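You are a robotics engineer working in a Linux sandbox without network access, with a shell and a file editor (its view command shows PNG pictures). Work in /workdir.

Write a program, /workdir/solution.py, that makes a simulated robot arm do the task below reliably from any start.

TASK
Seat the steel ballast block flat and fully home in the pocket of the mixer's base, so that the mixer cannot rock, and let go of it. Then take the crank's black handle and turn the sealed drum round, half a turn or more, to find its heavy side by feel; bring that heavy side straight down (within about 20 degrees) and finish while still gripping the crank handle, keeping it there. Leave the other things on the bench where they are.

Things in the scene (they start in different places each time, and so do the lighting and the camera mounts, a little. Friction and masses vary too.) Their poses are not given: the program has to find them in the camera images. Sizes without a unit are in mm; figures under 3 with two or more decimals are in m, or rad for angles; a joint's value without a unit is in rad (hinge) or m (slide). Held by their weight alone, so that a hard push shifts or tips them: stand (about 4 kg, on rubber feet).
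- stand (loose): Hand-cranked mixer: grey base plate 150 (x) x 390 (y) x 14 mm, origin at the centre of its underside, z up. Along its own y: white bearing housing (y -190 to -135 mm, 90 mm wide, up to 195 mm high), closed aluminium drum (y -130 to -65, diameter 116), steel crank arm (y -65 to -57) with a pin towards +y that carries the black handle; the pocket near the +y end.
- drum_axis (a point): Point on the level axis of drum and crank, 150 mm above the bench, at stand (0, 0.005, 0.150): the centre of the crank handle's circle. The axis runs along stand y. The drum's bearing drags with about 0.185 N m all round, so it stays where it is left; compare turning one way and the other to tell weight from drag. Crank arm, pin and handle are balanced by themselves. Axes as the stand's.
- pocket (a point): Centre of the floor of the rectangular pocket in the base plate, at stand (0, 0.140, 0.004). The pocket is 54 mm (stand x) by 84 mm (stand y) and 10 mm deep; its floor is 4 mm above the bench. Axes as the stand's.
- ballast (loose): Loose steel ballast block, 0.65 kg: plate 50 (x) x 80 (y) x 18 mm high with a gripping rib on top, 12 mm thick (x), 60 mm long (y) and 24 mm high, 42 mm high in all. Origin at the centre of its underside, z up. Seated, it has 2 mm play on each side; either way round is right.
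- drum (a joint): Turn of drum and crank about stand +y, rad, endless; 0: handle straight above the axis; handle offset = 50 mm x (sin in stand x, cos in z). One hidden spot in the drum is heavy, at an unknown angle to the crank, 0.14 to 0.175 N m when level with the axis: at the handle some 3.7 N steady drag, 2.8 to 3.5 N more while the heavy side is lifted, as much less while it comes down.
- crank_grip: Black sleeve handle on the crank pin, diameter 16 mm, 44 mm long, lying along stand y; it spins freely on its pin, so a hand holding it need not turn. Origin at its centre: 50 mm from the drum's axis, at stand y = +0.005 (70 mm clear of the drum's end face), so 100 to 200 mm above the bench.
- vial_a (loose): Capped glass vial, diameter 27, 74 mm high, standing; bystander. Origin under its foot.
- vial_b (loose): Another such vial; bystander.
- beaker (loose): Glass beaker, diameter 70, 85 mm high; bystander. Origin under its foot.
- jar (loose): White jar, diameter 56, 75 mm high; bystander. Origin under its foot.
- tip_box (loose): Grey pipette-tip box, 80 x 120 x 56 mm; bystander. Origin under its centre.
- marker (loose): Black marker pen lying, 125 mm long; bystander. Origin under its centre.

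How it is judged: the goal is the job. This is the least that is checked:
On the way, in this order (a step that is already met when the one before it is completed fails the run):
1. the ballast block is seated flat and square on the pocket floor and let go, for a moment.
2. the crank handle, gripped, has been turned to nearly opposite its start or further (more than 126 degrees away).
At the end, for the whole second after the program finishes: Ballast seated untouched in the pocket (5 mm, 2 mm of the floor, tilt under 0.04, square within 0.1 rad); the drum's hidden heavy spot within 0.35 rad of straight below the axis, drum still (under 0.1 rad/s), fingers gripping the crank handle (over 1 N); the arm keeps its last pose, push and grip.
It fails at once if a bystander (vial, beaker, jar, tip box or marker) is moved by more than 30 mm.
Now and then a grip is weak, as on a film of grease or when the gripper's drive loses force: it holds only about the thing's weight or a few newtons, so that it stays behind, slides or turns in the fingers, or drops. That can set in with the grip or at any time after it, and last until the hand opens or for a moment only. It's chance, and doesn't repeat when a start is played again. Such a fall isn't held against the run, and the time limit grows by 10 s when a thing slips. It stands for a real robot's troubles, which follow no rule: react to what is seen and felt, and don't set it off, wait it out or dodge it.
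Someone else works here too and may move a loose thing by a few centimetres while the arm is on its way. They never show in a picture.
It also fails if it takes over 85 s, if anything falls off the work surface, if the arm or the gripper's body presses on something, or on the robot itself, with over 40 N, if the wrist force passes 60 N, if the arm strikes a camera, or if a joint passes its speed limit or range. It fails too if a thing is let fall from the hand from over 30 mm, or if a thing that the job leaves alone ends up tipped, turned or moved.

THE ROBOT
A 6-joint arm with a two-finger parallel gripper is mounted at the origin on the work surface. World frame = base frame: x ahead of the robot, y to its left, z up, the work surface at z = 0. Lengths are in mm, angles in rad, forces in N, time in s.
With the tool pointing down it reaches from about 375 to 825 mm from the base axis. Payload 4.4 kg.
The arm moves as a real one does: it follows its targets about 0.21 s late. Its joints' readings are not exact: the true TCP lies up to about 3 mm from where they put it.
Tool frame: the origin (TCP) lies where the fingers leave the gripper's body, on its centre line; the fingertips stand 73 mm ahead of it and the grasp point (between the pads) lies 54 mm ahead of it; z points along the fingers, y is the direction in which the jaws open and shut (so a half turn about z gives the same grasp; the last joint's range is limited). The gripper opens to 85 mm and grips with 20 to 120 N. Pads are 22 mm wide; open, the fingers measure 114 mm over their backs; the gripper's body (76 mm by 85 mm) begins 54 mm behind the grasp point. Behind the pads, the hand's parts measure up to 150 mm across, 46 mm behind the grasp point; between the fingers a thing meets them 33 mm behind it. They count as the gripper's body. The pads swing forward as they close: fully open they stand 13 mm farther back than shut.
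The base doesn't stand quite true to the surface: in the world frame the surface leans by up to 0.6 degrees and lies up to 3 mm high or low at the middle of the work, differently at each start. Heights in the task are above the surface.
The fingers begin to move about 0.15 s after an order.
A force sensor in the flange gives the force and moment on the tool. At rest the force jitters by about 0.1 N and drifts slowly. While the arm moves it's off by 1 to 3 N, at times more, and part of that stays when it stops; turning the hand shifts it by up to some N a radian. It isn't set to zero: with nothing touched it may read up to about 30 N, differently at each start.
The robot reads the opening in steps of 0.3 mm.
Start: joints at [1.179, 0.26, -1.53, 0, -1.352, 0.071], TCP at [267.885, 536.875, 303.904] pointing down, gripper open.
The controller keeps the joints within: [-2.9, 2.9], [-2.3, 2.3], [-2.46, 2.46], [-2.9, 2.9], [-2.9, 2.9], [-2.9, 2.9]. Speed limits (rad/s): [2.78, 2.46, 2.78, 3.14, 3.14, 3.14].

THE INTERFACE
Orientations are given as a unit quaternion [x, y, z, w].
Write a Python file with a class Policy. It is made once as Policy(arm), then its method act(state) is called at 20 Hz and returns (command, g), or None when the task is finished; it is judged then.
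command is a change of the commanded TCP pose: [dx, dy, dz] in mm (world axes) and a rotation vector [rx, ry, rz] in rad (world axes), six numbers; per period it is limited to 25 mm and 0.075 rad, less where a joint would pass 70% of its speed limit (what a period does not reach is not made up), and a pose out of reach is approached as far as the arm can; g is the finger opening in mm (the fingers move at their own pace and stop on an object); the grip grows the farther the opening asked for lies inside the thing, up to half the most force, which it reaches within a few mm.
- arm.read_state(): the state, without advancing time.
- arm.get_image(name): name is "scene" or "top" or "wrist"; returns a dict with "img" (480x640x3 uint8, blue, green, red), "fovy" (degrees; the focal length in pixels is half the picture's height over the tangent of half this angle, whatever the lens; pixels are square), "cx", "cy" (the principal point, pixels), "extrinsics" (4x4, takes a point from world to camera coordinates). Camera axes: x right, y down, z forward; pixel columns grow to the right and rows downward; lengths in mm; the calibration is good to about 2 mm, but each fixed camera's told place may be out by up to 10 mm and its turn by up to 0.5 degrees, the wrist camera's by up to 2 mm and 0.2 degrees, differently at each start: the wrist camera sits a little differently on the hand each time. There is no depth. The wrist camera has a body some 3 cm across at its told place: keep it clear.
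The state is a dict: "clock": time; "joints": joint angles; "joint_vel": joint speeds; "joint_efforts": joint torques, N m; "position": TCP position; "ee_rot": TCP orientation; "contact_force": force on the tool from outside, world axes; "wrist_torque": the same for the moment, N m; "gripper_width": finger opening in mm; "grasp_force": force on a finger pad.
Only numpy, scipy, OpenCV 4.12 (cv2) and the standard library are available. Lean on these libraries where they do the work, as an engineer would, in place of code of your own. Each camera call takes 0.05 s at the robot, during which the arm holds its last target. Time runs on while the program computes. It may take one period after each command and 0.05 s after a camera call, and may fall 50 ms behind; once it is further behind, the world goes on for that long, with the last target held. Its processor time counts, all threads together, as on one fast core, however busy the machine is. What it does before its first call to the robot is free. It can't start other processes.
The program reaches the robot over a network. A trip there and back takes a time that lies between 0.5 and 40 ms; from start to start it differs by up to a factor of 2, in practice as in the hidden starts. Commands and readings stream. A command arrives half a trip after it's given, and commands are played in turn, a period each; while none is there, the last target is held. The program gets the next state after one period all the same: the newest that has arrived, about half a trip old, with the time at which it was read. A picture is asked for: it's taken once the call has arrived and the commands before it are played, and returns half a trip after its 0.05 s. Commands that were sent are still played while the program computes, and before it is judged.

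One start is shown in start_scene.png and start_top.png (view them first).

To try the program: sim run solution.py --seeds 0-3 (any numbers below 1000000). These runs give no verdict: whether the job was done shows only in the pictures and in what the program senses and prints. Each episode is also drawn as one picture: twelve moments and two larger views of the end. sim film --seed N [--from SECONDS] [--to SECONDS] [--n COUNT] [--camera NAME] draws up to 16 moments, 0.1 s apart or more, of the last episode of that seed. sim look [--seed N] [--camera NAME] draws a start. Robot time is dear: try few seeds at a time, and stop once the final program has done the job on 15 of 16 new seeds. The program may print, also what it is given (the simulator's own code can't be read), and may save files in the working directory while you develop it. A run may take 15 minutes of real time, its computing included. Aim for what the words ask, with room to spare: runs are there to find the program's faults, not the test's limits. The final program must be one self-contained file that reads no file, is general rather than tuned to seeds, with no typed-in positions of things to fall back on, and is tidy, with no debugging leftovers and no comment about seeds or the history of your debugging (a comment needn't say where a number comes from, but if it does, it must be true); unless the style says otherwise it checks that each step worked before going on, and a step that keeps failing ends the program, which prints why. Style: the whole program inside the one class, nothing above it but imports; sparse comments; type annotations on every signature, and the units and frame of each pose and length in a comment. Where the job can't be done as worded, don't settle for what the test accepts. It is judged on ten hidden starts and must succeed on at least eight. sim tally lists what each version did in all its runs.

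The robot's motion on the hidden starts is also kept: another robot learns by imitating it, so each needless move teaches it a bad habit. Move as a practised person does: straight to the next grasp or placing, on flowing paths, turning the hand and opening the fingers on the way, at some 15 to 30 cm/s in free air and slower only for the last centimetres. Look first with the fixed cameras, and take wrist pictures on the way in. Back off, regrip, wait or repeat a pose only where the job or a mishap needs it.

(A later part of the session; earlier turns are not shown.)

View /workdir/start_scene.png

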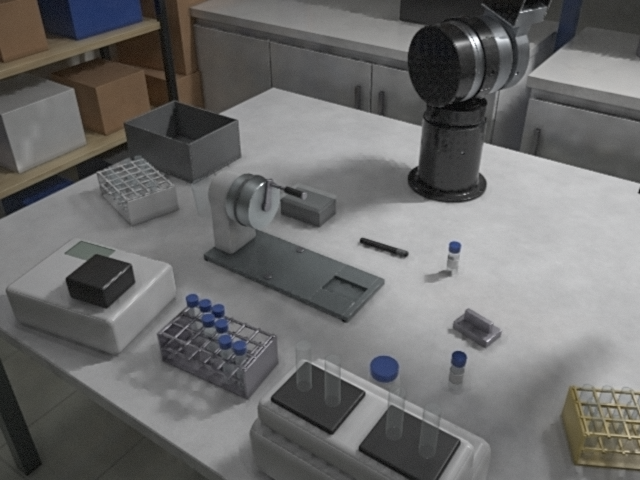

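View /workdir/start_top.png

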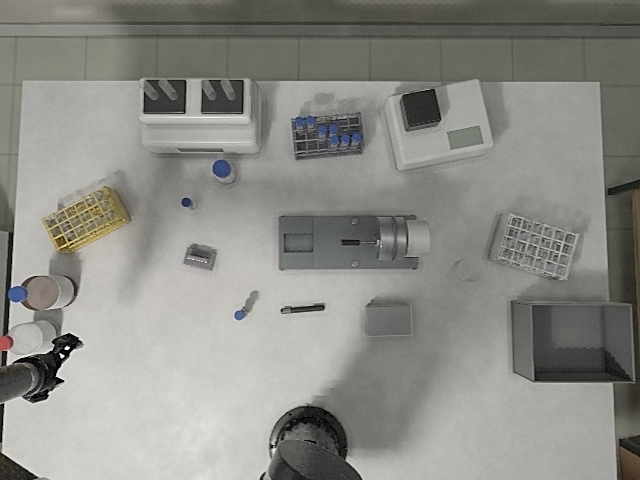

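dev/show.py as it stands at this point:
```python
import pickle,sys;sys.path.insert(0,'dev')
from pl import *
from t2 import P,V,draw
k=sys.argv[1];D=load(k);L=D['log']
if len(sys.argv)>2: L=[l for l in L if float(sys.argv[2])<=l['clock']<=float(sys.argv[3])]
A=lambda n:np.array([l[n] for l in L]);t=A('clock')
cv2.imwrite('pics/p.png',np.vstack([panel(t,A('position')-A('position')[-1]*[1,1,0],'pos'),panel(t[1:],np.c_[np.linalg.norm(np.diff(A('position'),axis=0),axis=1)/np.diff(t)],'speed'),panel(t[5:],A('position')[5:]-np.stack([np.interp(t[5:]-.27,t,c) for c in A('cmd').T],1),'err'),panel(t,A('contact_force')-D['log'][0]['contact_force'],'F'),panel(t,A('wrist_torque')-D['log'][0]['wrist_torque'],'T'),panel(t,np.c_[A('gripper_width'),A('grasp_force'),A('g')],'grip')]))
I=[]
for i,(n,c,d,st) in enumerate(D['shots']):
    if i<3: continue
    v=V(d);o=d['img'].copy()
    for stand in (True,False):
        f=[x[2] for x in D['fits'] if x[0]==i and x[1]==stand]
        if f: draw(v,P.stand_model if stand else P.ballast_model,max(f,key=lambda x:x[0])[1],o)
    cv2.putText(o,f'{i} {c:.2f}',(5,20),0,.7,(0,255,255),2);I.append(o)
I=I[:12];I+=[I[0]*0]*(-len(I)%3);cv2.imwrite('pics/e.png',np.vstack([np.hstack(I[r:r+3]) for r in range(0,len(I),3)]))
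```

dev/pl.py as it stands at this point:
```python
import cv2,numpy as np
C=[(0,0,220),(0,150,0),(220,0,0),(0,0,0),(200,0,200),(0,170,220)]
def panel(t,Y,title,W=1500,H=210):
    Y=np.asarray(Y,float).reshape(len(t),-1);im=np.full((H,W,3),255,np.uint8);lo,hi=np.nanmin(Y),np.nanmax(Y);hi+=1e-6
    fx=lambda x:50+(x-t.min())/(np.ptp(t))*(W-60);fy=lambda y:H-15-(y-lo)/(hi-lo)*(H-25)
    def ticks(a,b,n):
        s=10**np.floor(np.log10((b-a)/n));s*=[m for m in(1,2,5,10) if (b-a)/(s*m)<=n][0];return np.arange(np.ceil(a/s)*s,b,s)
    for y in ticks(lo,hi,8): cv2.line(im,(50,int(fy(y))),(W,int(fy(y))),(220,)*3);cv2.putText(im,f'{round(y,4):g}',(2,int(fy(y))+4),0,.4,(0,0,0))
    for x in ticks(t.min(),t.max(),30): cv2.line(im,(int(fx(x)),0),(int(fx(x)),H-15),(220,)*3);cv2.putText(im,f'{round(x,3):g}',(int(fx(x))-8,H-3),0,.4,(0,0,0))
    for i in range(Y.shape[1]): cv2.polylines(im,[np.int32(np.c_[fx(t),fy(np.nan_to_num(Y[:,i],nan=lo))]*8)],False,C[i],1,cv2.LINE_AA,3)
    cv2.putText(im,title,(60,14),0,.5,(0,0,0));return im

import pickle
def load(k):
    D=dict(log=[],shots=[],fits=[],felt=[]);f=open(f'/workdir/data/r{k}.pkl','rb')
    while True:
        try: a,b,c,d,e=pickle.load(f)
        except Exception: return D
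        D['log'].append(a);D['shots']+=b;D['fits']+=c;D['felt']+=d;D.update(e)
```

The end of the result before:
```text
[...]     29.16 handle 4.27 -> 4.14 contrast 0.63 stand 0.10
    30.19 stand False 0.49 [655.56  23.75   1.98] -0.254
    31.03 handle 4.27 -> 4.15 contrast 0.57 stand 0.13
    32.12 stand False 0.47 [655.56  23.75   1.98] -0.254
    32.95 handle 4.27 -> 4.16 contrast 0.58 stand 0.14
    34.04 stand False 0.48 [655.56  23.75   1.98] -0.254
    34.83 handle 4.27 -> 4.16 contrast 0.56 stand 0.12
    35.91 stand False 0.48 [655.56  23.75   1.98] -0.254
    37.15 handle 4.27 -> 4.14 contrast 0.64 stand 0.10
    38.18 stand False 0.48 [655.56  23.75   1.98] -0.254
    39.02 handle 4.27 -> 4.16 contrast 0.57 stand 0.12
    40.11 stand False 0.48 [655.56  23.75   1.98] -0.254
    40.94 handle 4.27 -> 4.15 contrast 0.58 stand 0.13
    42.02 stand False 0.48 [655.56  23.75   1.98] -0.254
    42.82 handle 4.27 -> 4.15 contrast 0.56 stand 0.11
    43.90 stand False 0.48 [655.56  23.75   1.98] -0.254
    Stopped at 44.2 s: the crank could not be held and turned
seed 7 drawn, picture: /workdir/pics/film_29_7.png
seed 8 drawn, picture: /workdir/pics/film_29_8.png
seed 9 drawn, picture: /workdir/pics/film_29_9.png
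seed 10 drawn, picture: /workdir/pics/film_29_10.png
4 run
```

```bash
cd /workdir; python3 dev/show.py 11 10.5 22; mv pics/p.png pics/p11.png; python3 dev/show.py 10 11 29; mv pics/p.png pics/p10.png; mv pics/e.png pics/e10.png;  python3 dev/show.py 13 4.5 22
```

View /workdir/pics/p11.png

View /workdir/pics/p10.png

View /workdir/pics/p.png

View /workdir/pics/e10.png

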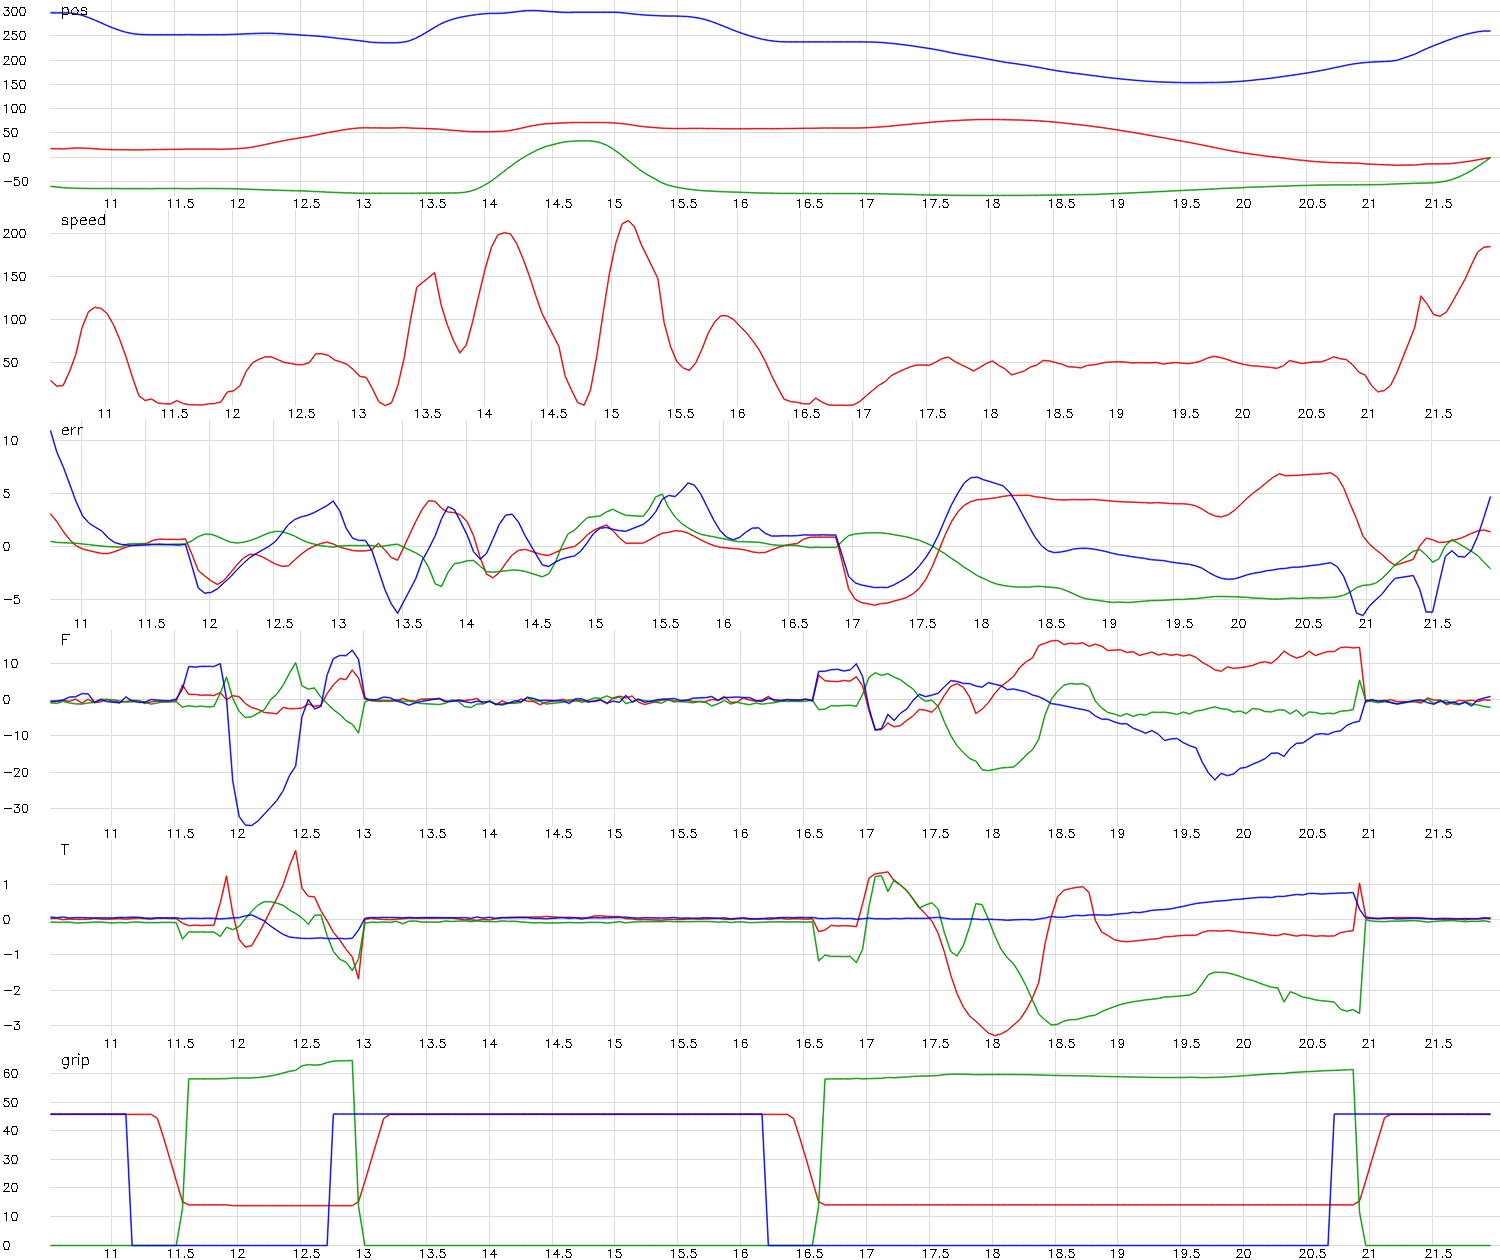

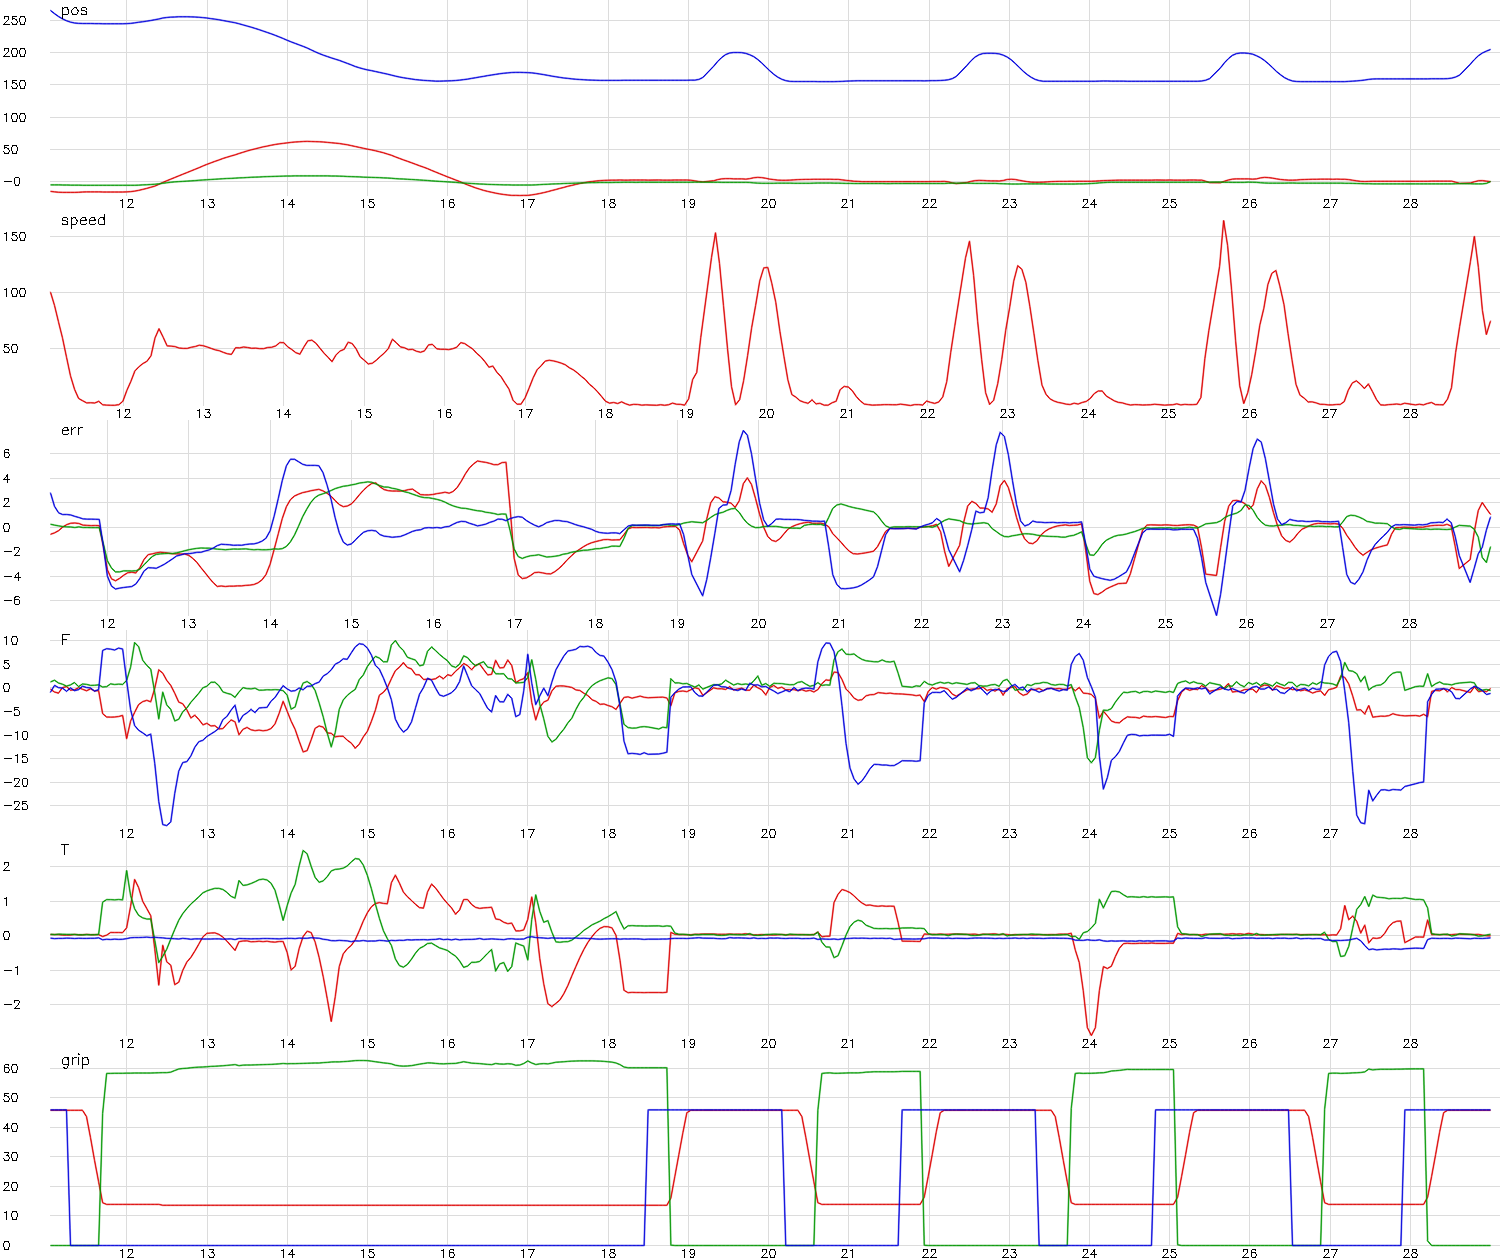

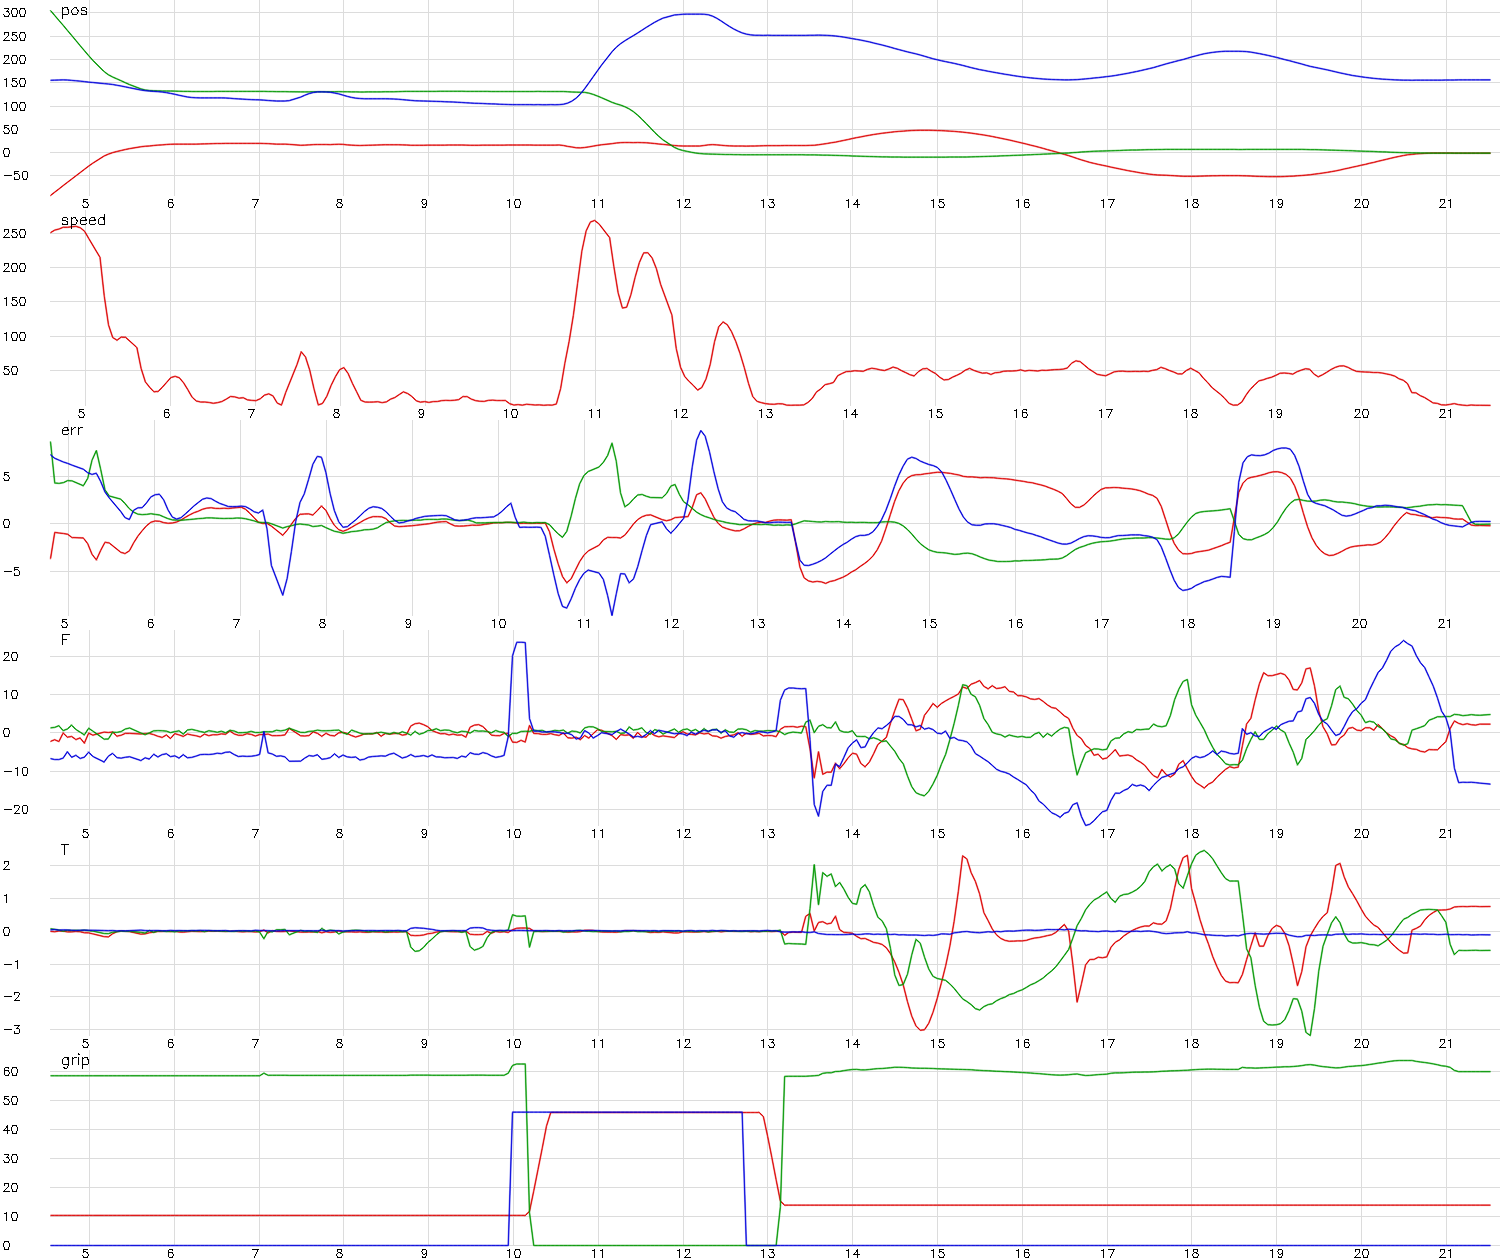

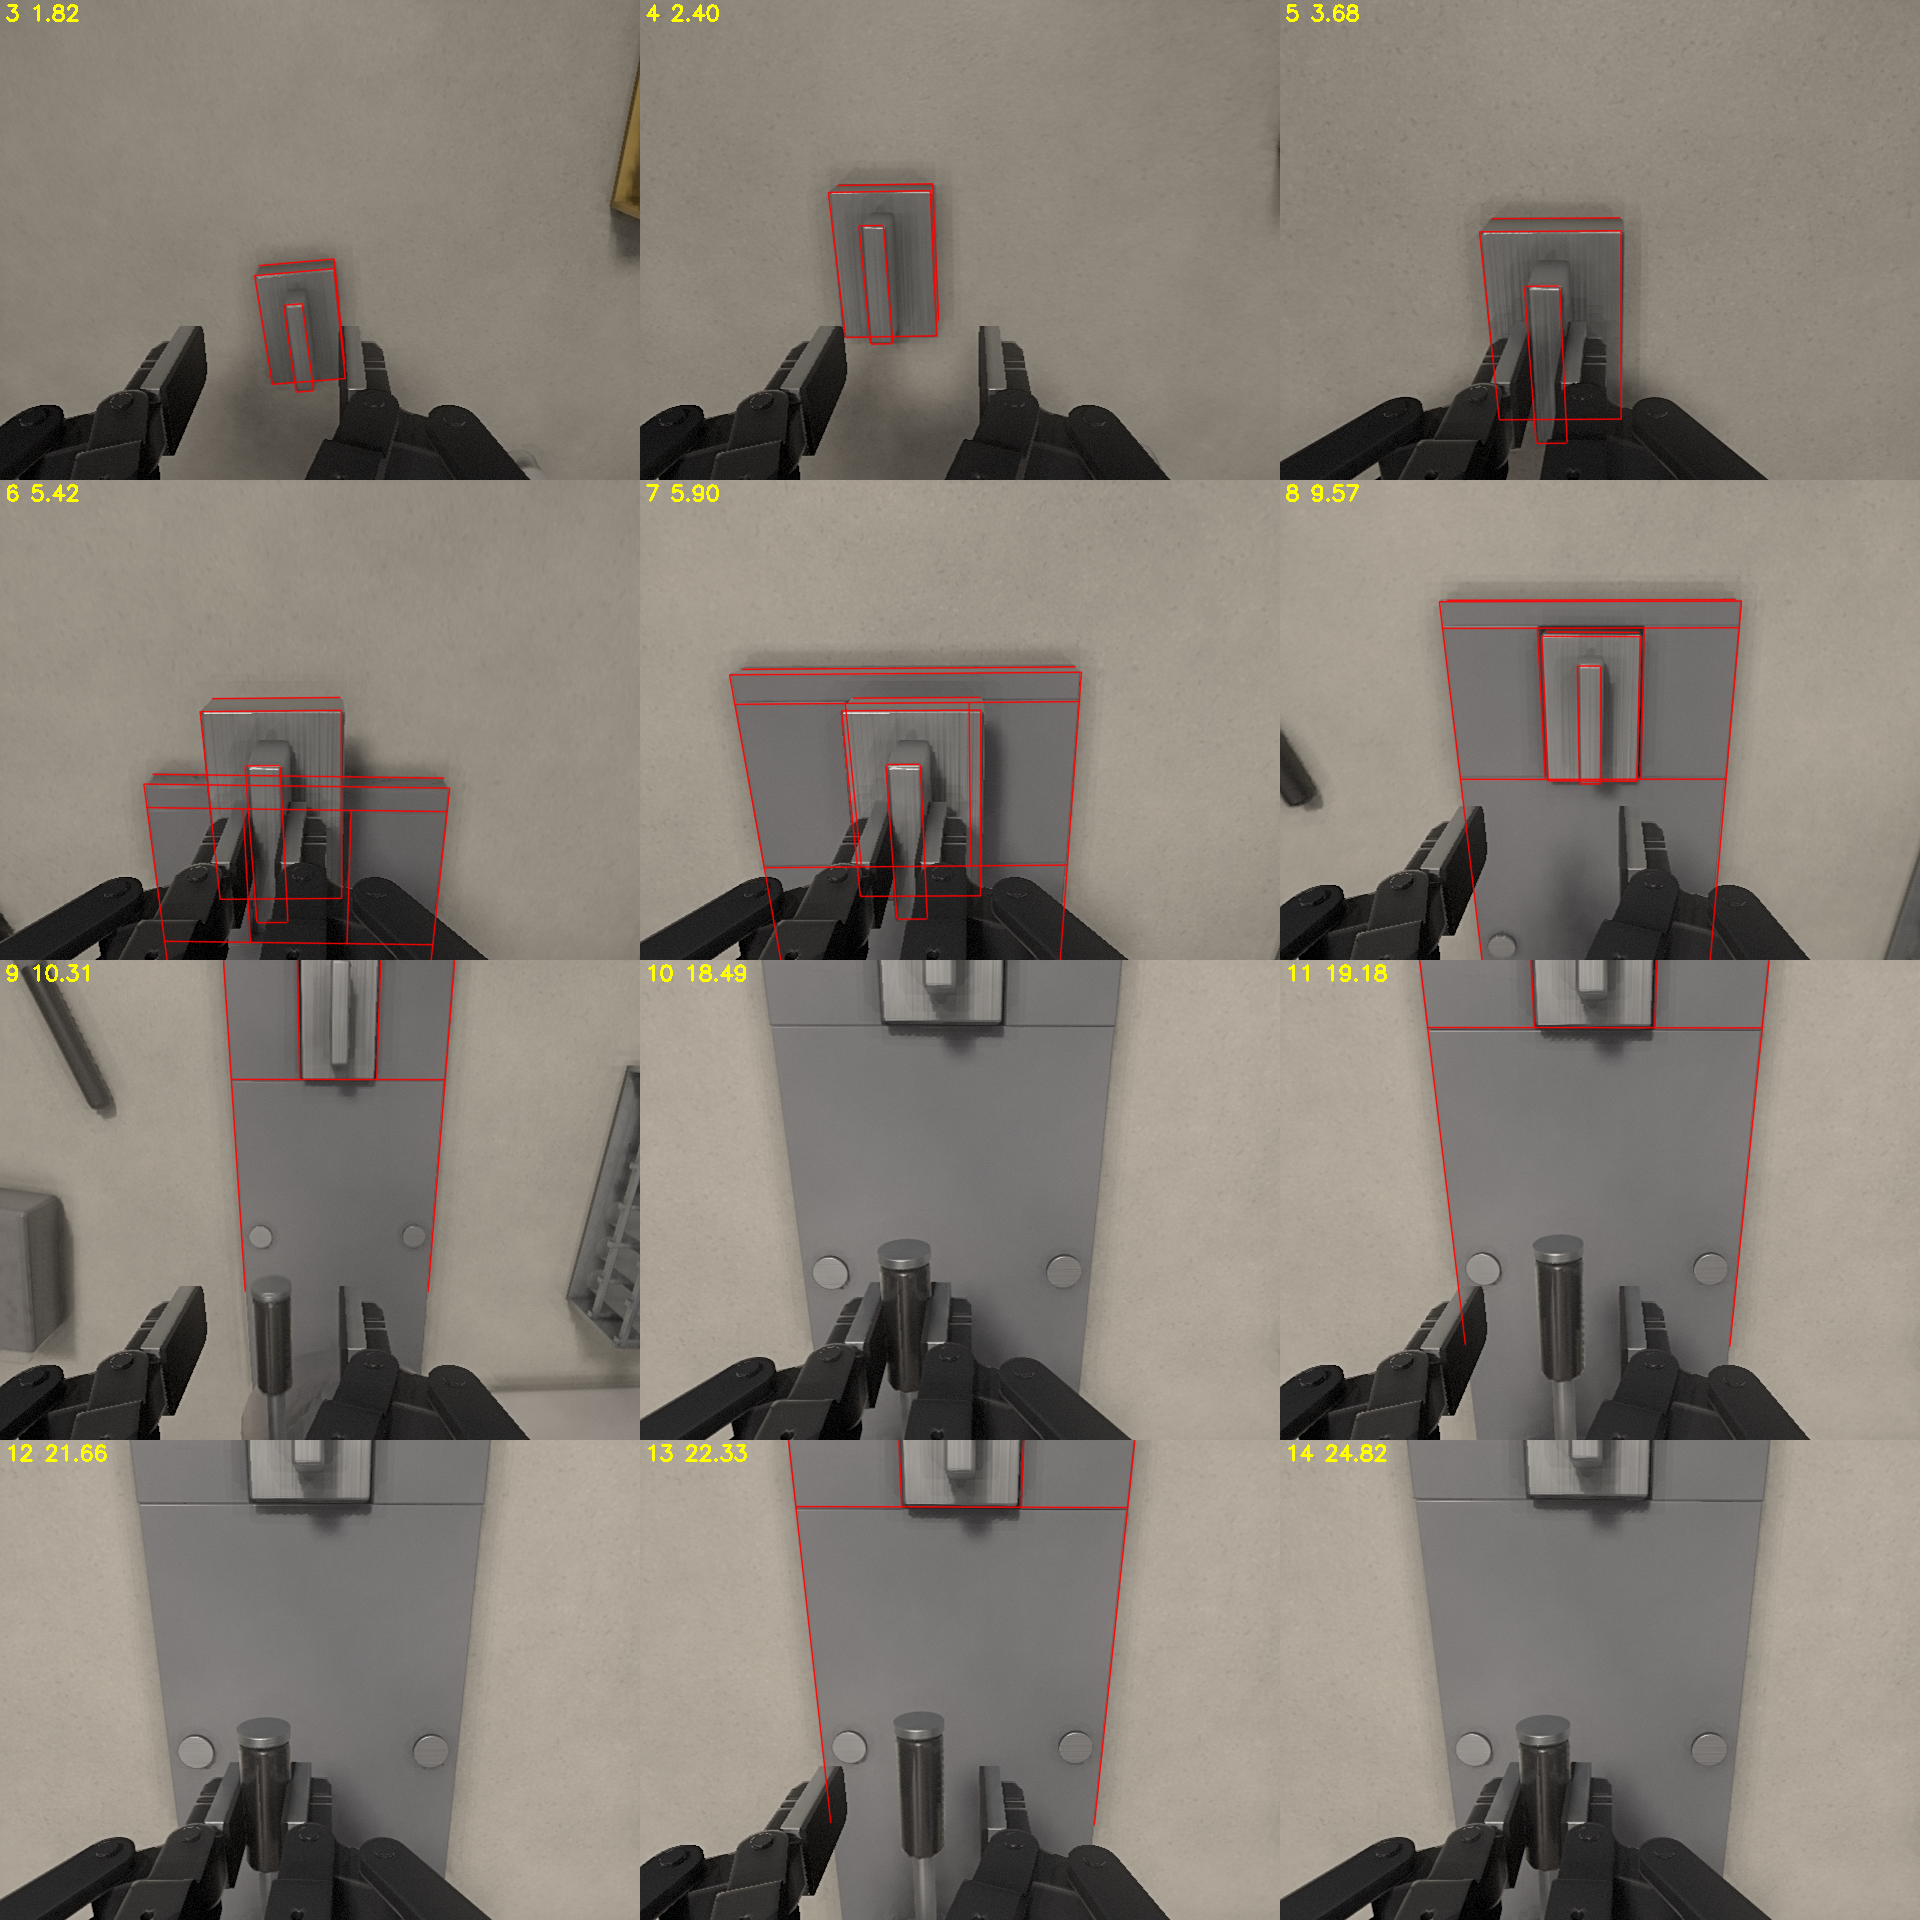

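```bash
cd /workdir; cat > dev/k2.py <<'E'
import sys;sys.path.insert(0,'dev')
from pl import *
from scipy.spatial.transform import Rotation as Ro
from scipy.ndimage import gaussian_filter1d as gf
np.set_printoptions(precision=2,suppress=True,linewidth=200)
w=[375.78,514.14,292.79,345.24]
def ik(p):
    r=np.sqrt(p[:,0]**2+p[:,1]**2-42.6**2);h=p[:,2]+w[2]-w[3];e=np.arccos((r*r+h*h-w[0]**2-w[1]**2)/2/w[0]/w[1]);s=np.arctan2(r,h)-np.arctan2(w[1]*np.sin(e),w[0]+w[1]*np.cos(e))
    return np.c_[np.arctan2(p[:,1],p[:,0])+np.arctan2(42.6,r),s,e,np.pi-s-e]
out=[];S=np.array([1,1,-1,-1]);J=[0,1,2,4]
for k,t0,t1 in ((2,9,31),(3,9,46),(1,9,26)):
    D=load(k);L=[l for l in D['log'] if t0<l['clock']<t1];A=lambda n:np.array([l[n] for l in L]);t=A('clock')
    qm=A('joints')[:,J]*S;qd=A('joint_vel')[:,J]*S;ef=A('joint_efforts')[:,J]*S
    qc=ik(np.stack([np.interp(t-.27,t,gf(c,1)) for c in A('cmd').T],1));e=(qc-qm)*1000
    F=A('contact_force')-D['zero'][:3];T=A('wrist_torque')-D['zero'][3:];p=A('position');b=qm[:,0];o=np.c_[np.cos(b),np.sin(b),0*b];n=np.c_[-np.sin(b),np.cos(b),0*b];up=np.array([0,0,1.])+0*o
    sens=p+up*125;org=[0*up,345*up,345*up+376*(np.sin(qm[:,1:2])*o+np.cos(qm[:,1:2])*up),p+293*up]
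    tau=np.stack([((np.cross(sens-O,F)/1000+T)*a).sum(1) for O,a in zip(org,[up,n,n,n])],1)
    G=np.c_[np.ones(len(t)),np.sin(qm[:,1]),np.sin(qm[:,1]+qm[:,2])]
    for j in range(4):
        m=(abs(qd[:,j])>(.004,.02,.02,.02)[j])&(A('grasp_force')>5)&(t>13)&(t<30)
        X=np.c_[np.sign(qd[:,j]),qd[:,j],-tau[:,j],G][m];c=np.linalg.lstsq(X,ef[m,j],rcond=None)[0];c2=np.linalg.lstsq(X[:,:4],e[m,j],rcond=None)[0]
        print(k,j,'effort',c[:3],np.std(X@c-ef[m,j]).round(2),'err',c2,np.std(X[:,:4]@c2-e[m,j]).round(2))
        if k==3 and j in(0,1,2):
            u=ef[:,j]-G@c[3:];out+=[panel(t,np.c_[u,e[:,j],tau[:,j],np.sign(qd[:,j])*(abs(qd[:,j])>.003)],f'j{j} effort-grav, err mrad, ext tau, sign',H=380)]
cv2.imwrite('pics/p.png',np.vstack(out))
E
python3 dev/k2.py
```

View /workdir/pics/p.png

```text
2 0 effort [20.68  9.15  0.86] 0.91 err [  1.61 162.37  -0.     2.03] 0.88
2 1 effort [ 37.23 -26.84   0.69] 4.79 err [ 4.8  15.15 -0.04 -2.28] 2.24
2 2 effort [28.03 -0.79  0.91] 2.28 err [ 6.23 11.35  0.4   2.42] 4.54
2 3 effort [6.51 2.51 1.01] 0.16 err [ 4.14 21.96  0.9  -0.64] 2.25
3 0 effort [20.58 24.6   0.77] 0.82 err [ 2.85 99.34  0.05  2.73] 0.88
3 1 effort [34.47  7.11  0.46] 4.59 err [ 4.01 21.95 -0.1  -3.73] 1.57
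3 2 effort [ 28.07 -16.19   0.79] 1.91 err [ 5.57 12.97  0.33  4.45] 1.94
3 3 effort [6.58 1.95 1.02] 0.16 err [ 4.3   9.65  0.63 -1.86] 1.94
1 0 effort [ 21.27 -53.19   0.82] 0.68 err [ 3.66 20.77  0.1   2.86] 0.61
1 1 effort [35.85 38.53  0.75] 7.69 err [ 3.13 58.27 -0.04  2.2 ] 1.6
1 2 effort [26.35 32.43  0.95] 2.17 err [ 4.76 40.17  0.16 -4.53] 1.45
1 3 effort [6.57 2.37 1.02] 0.16 err [ 4.17 27.94  0.64  2.19] 1.02
```

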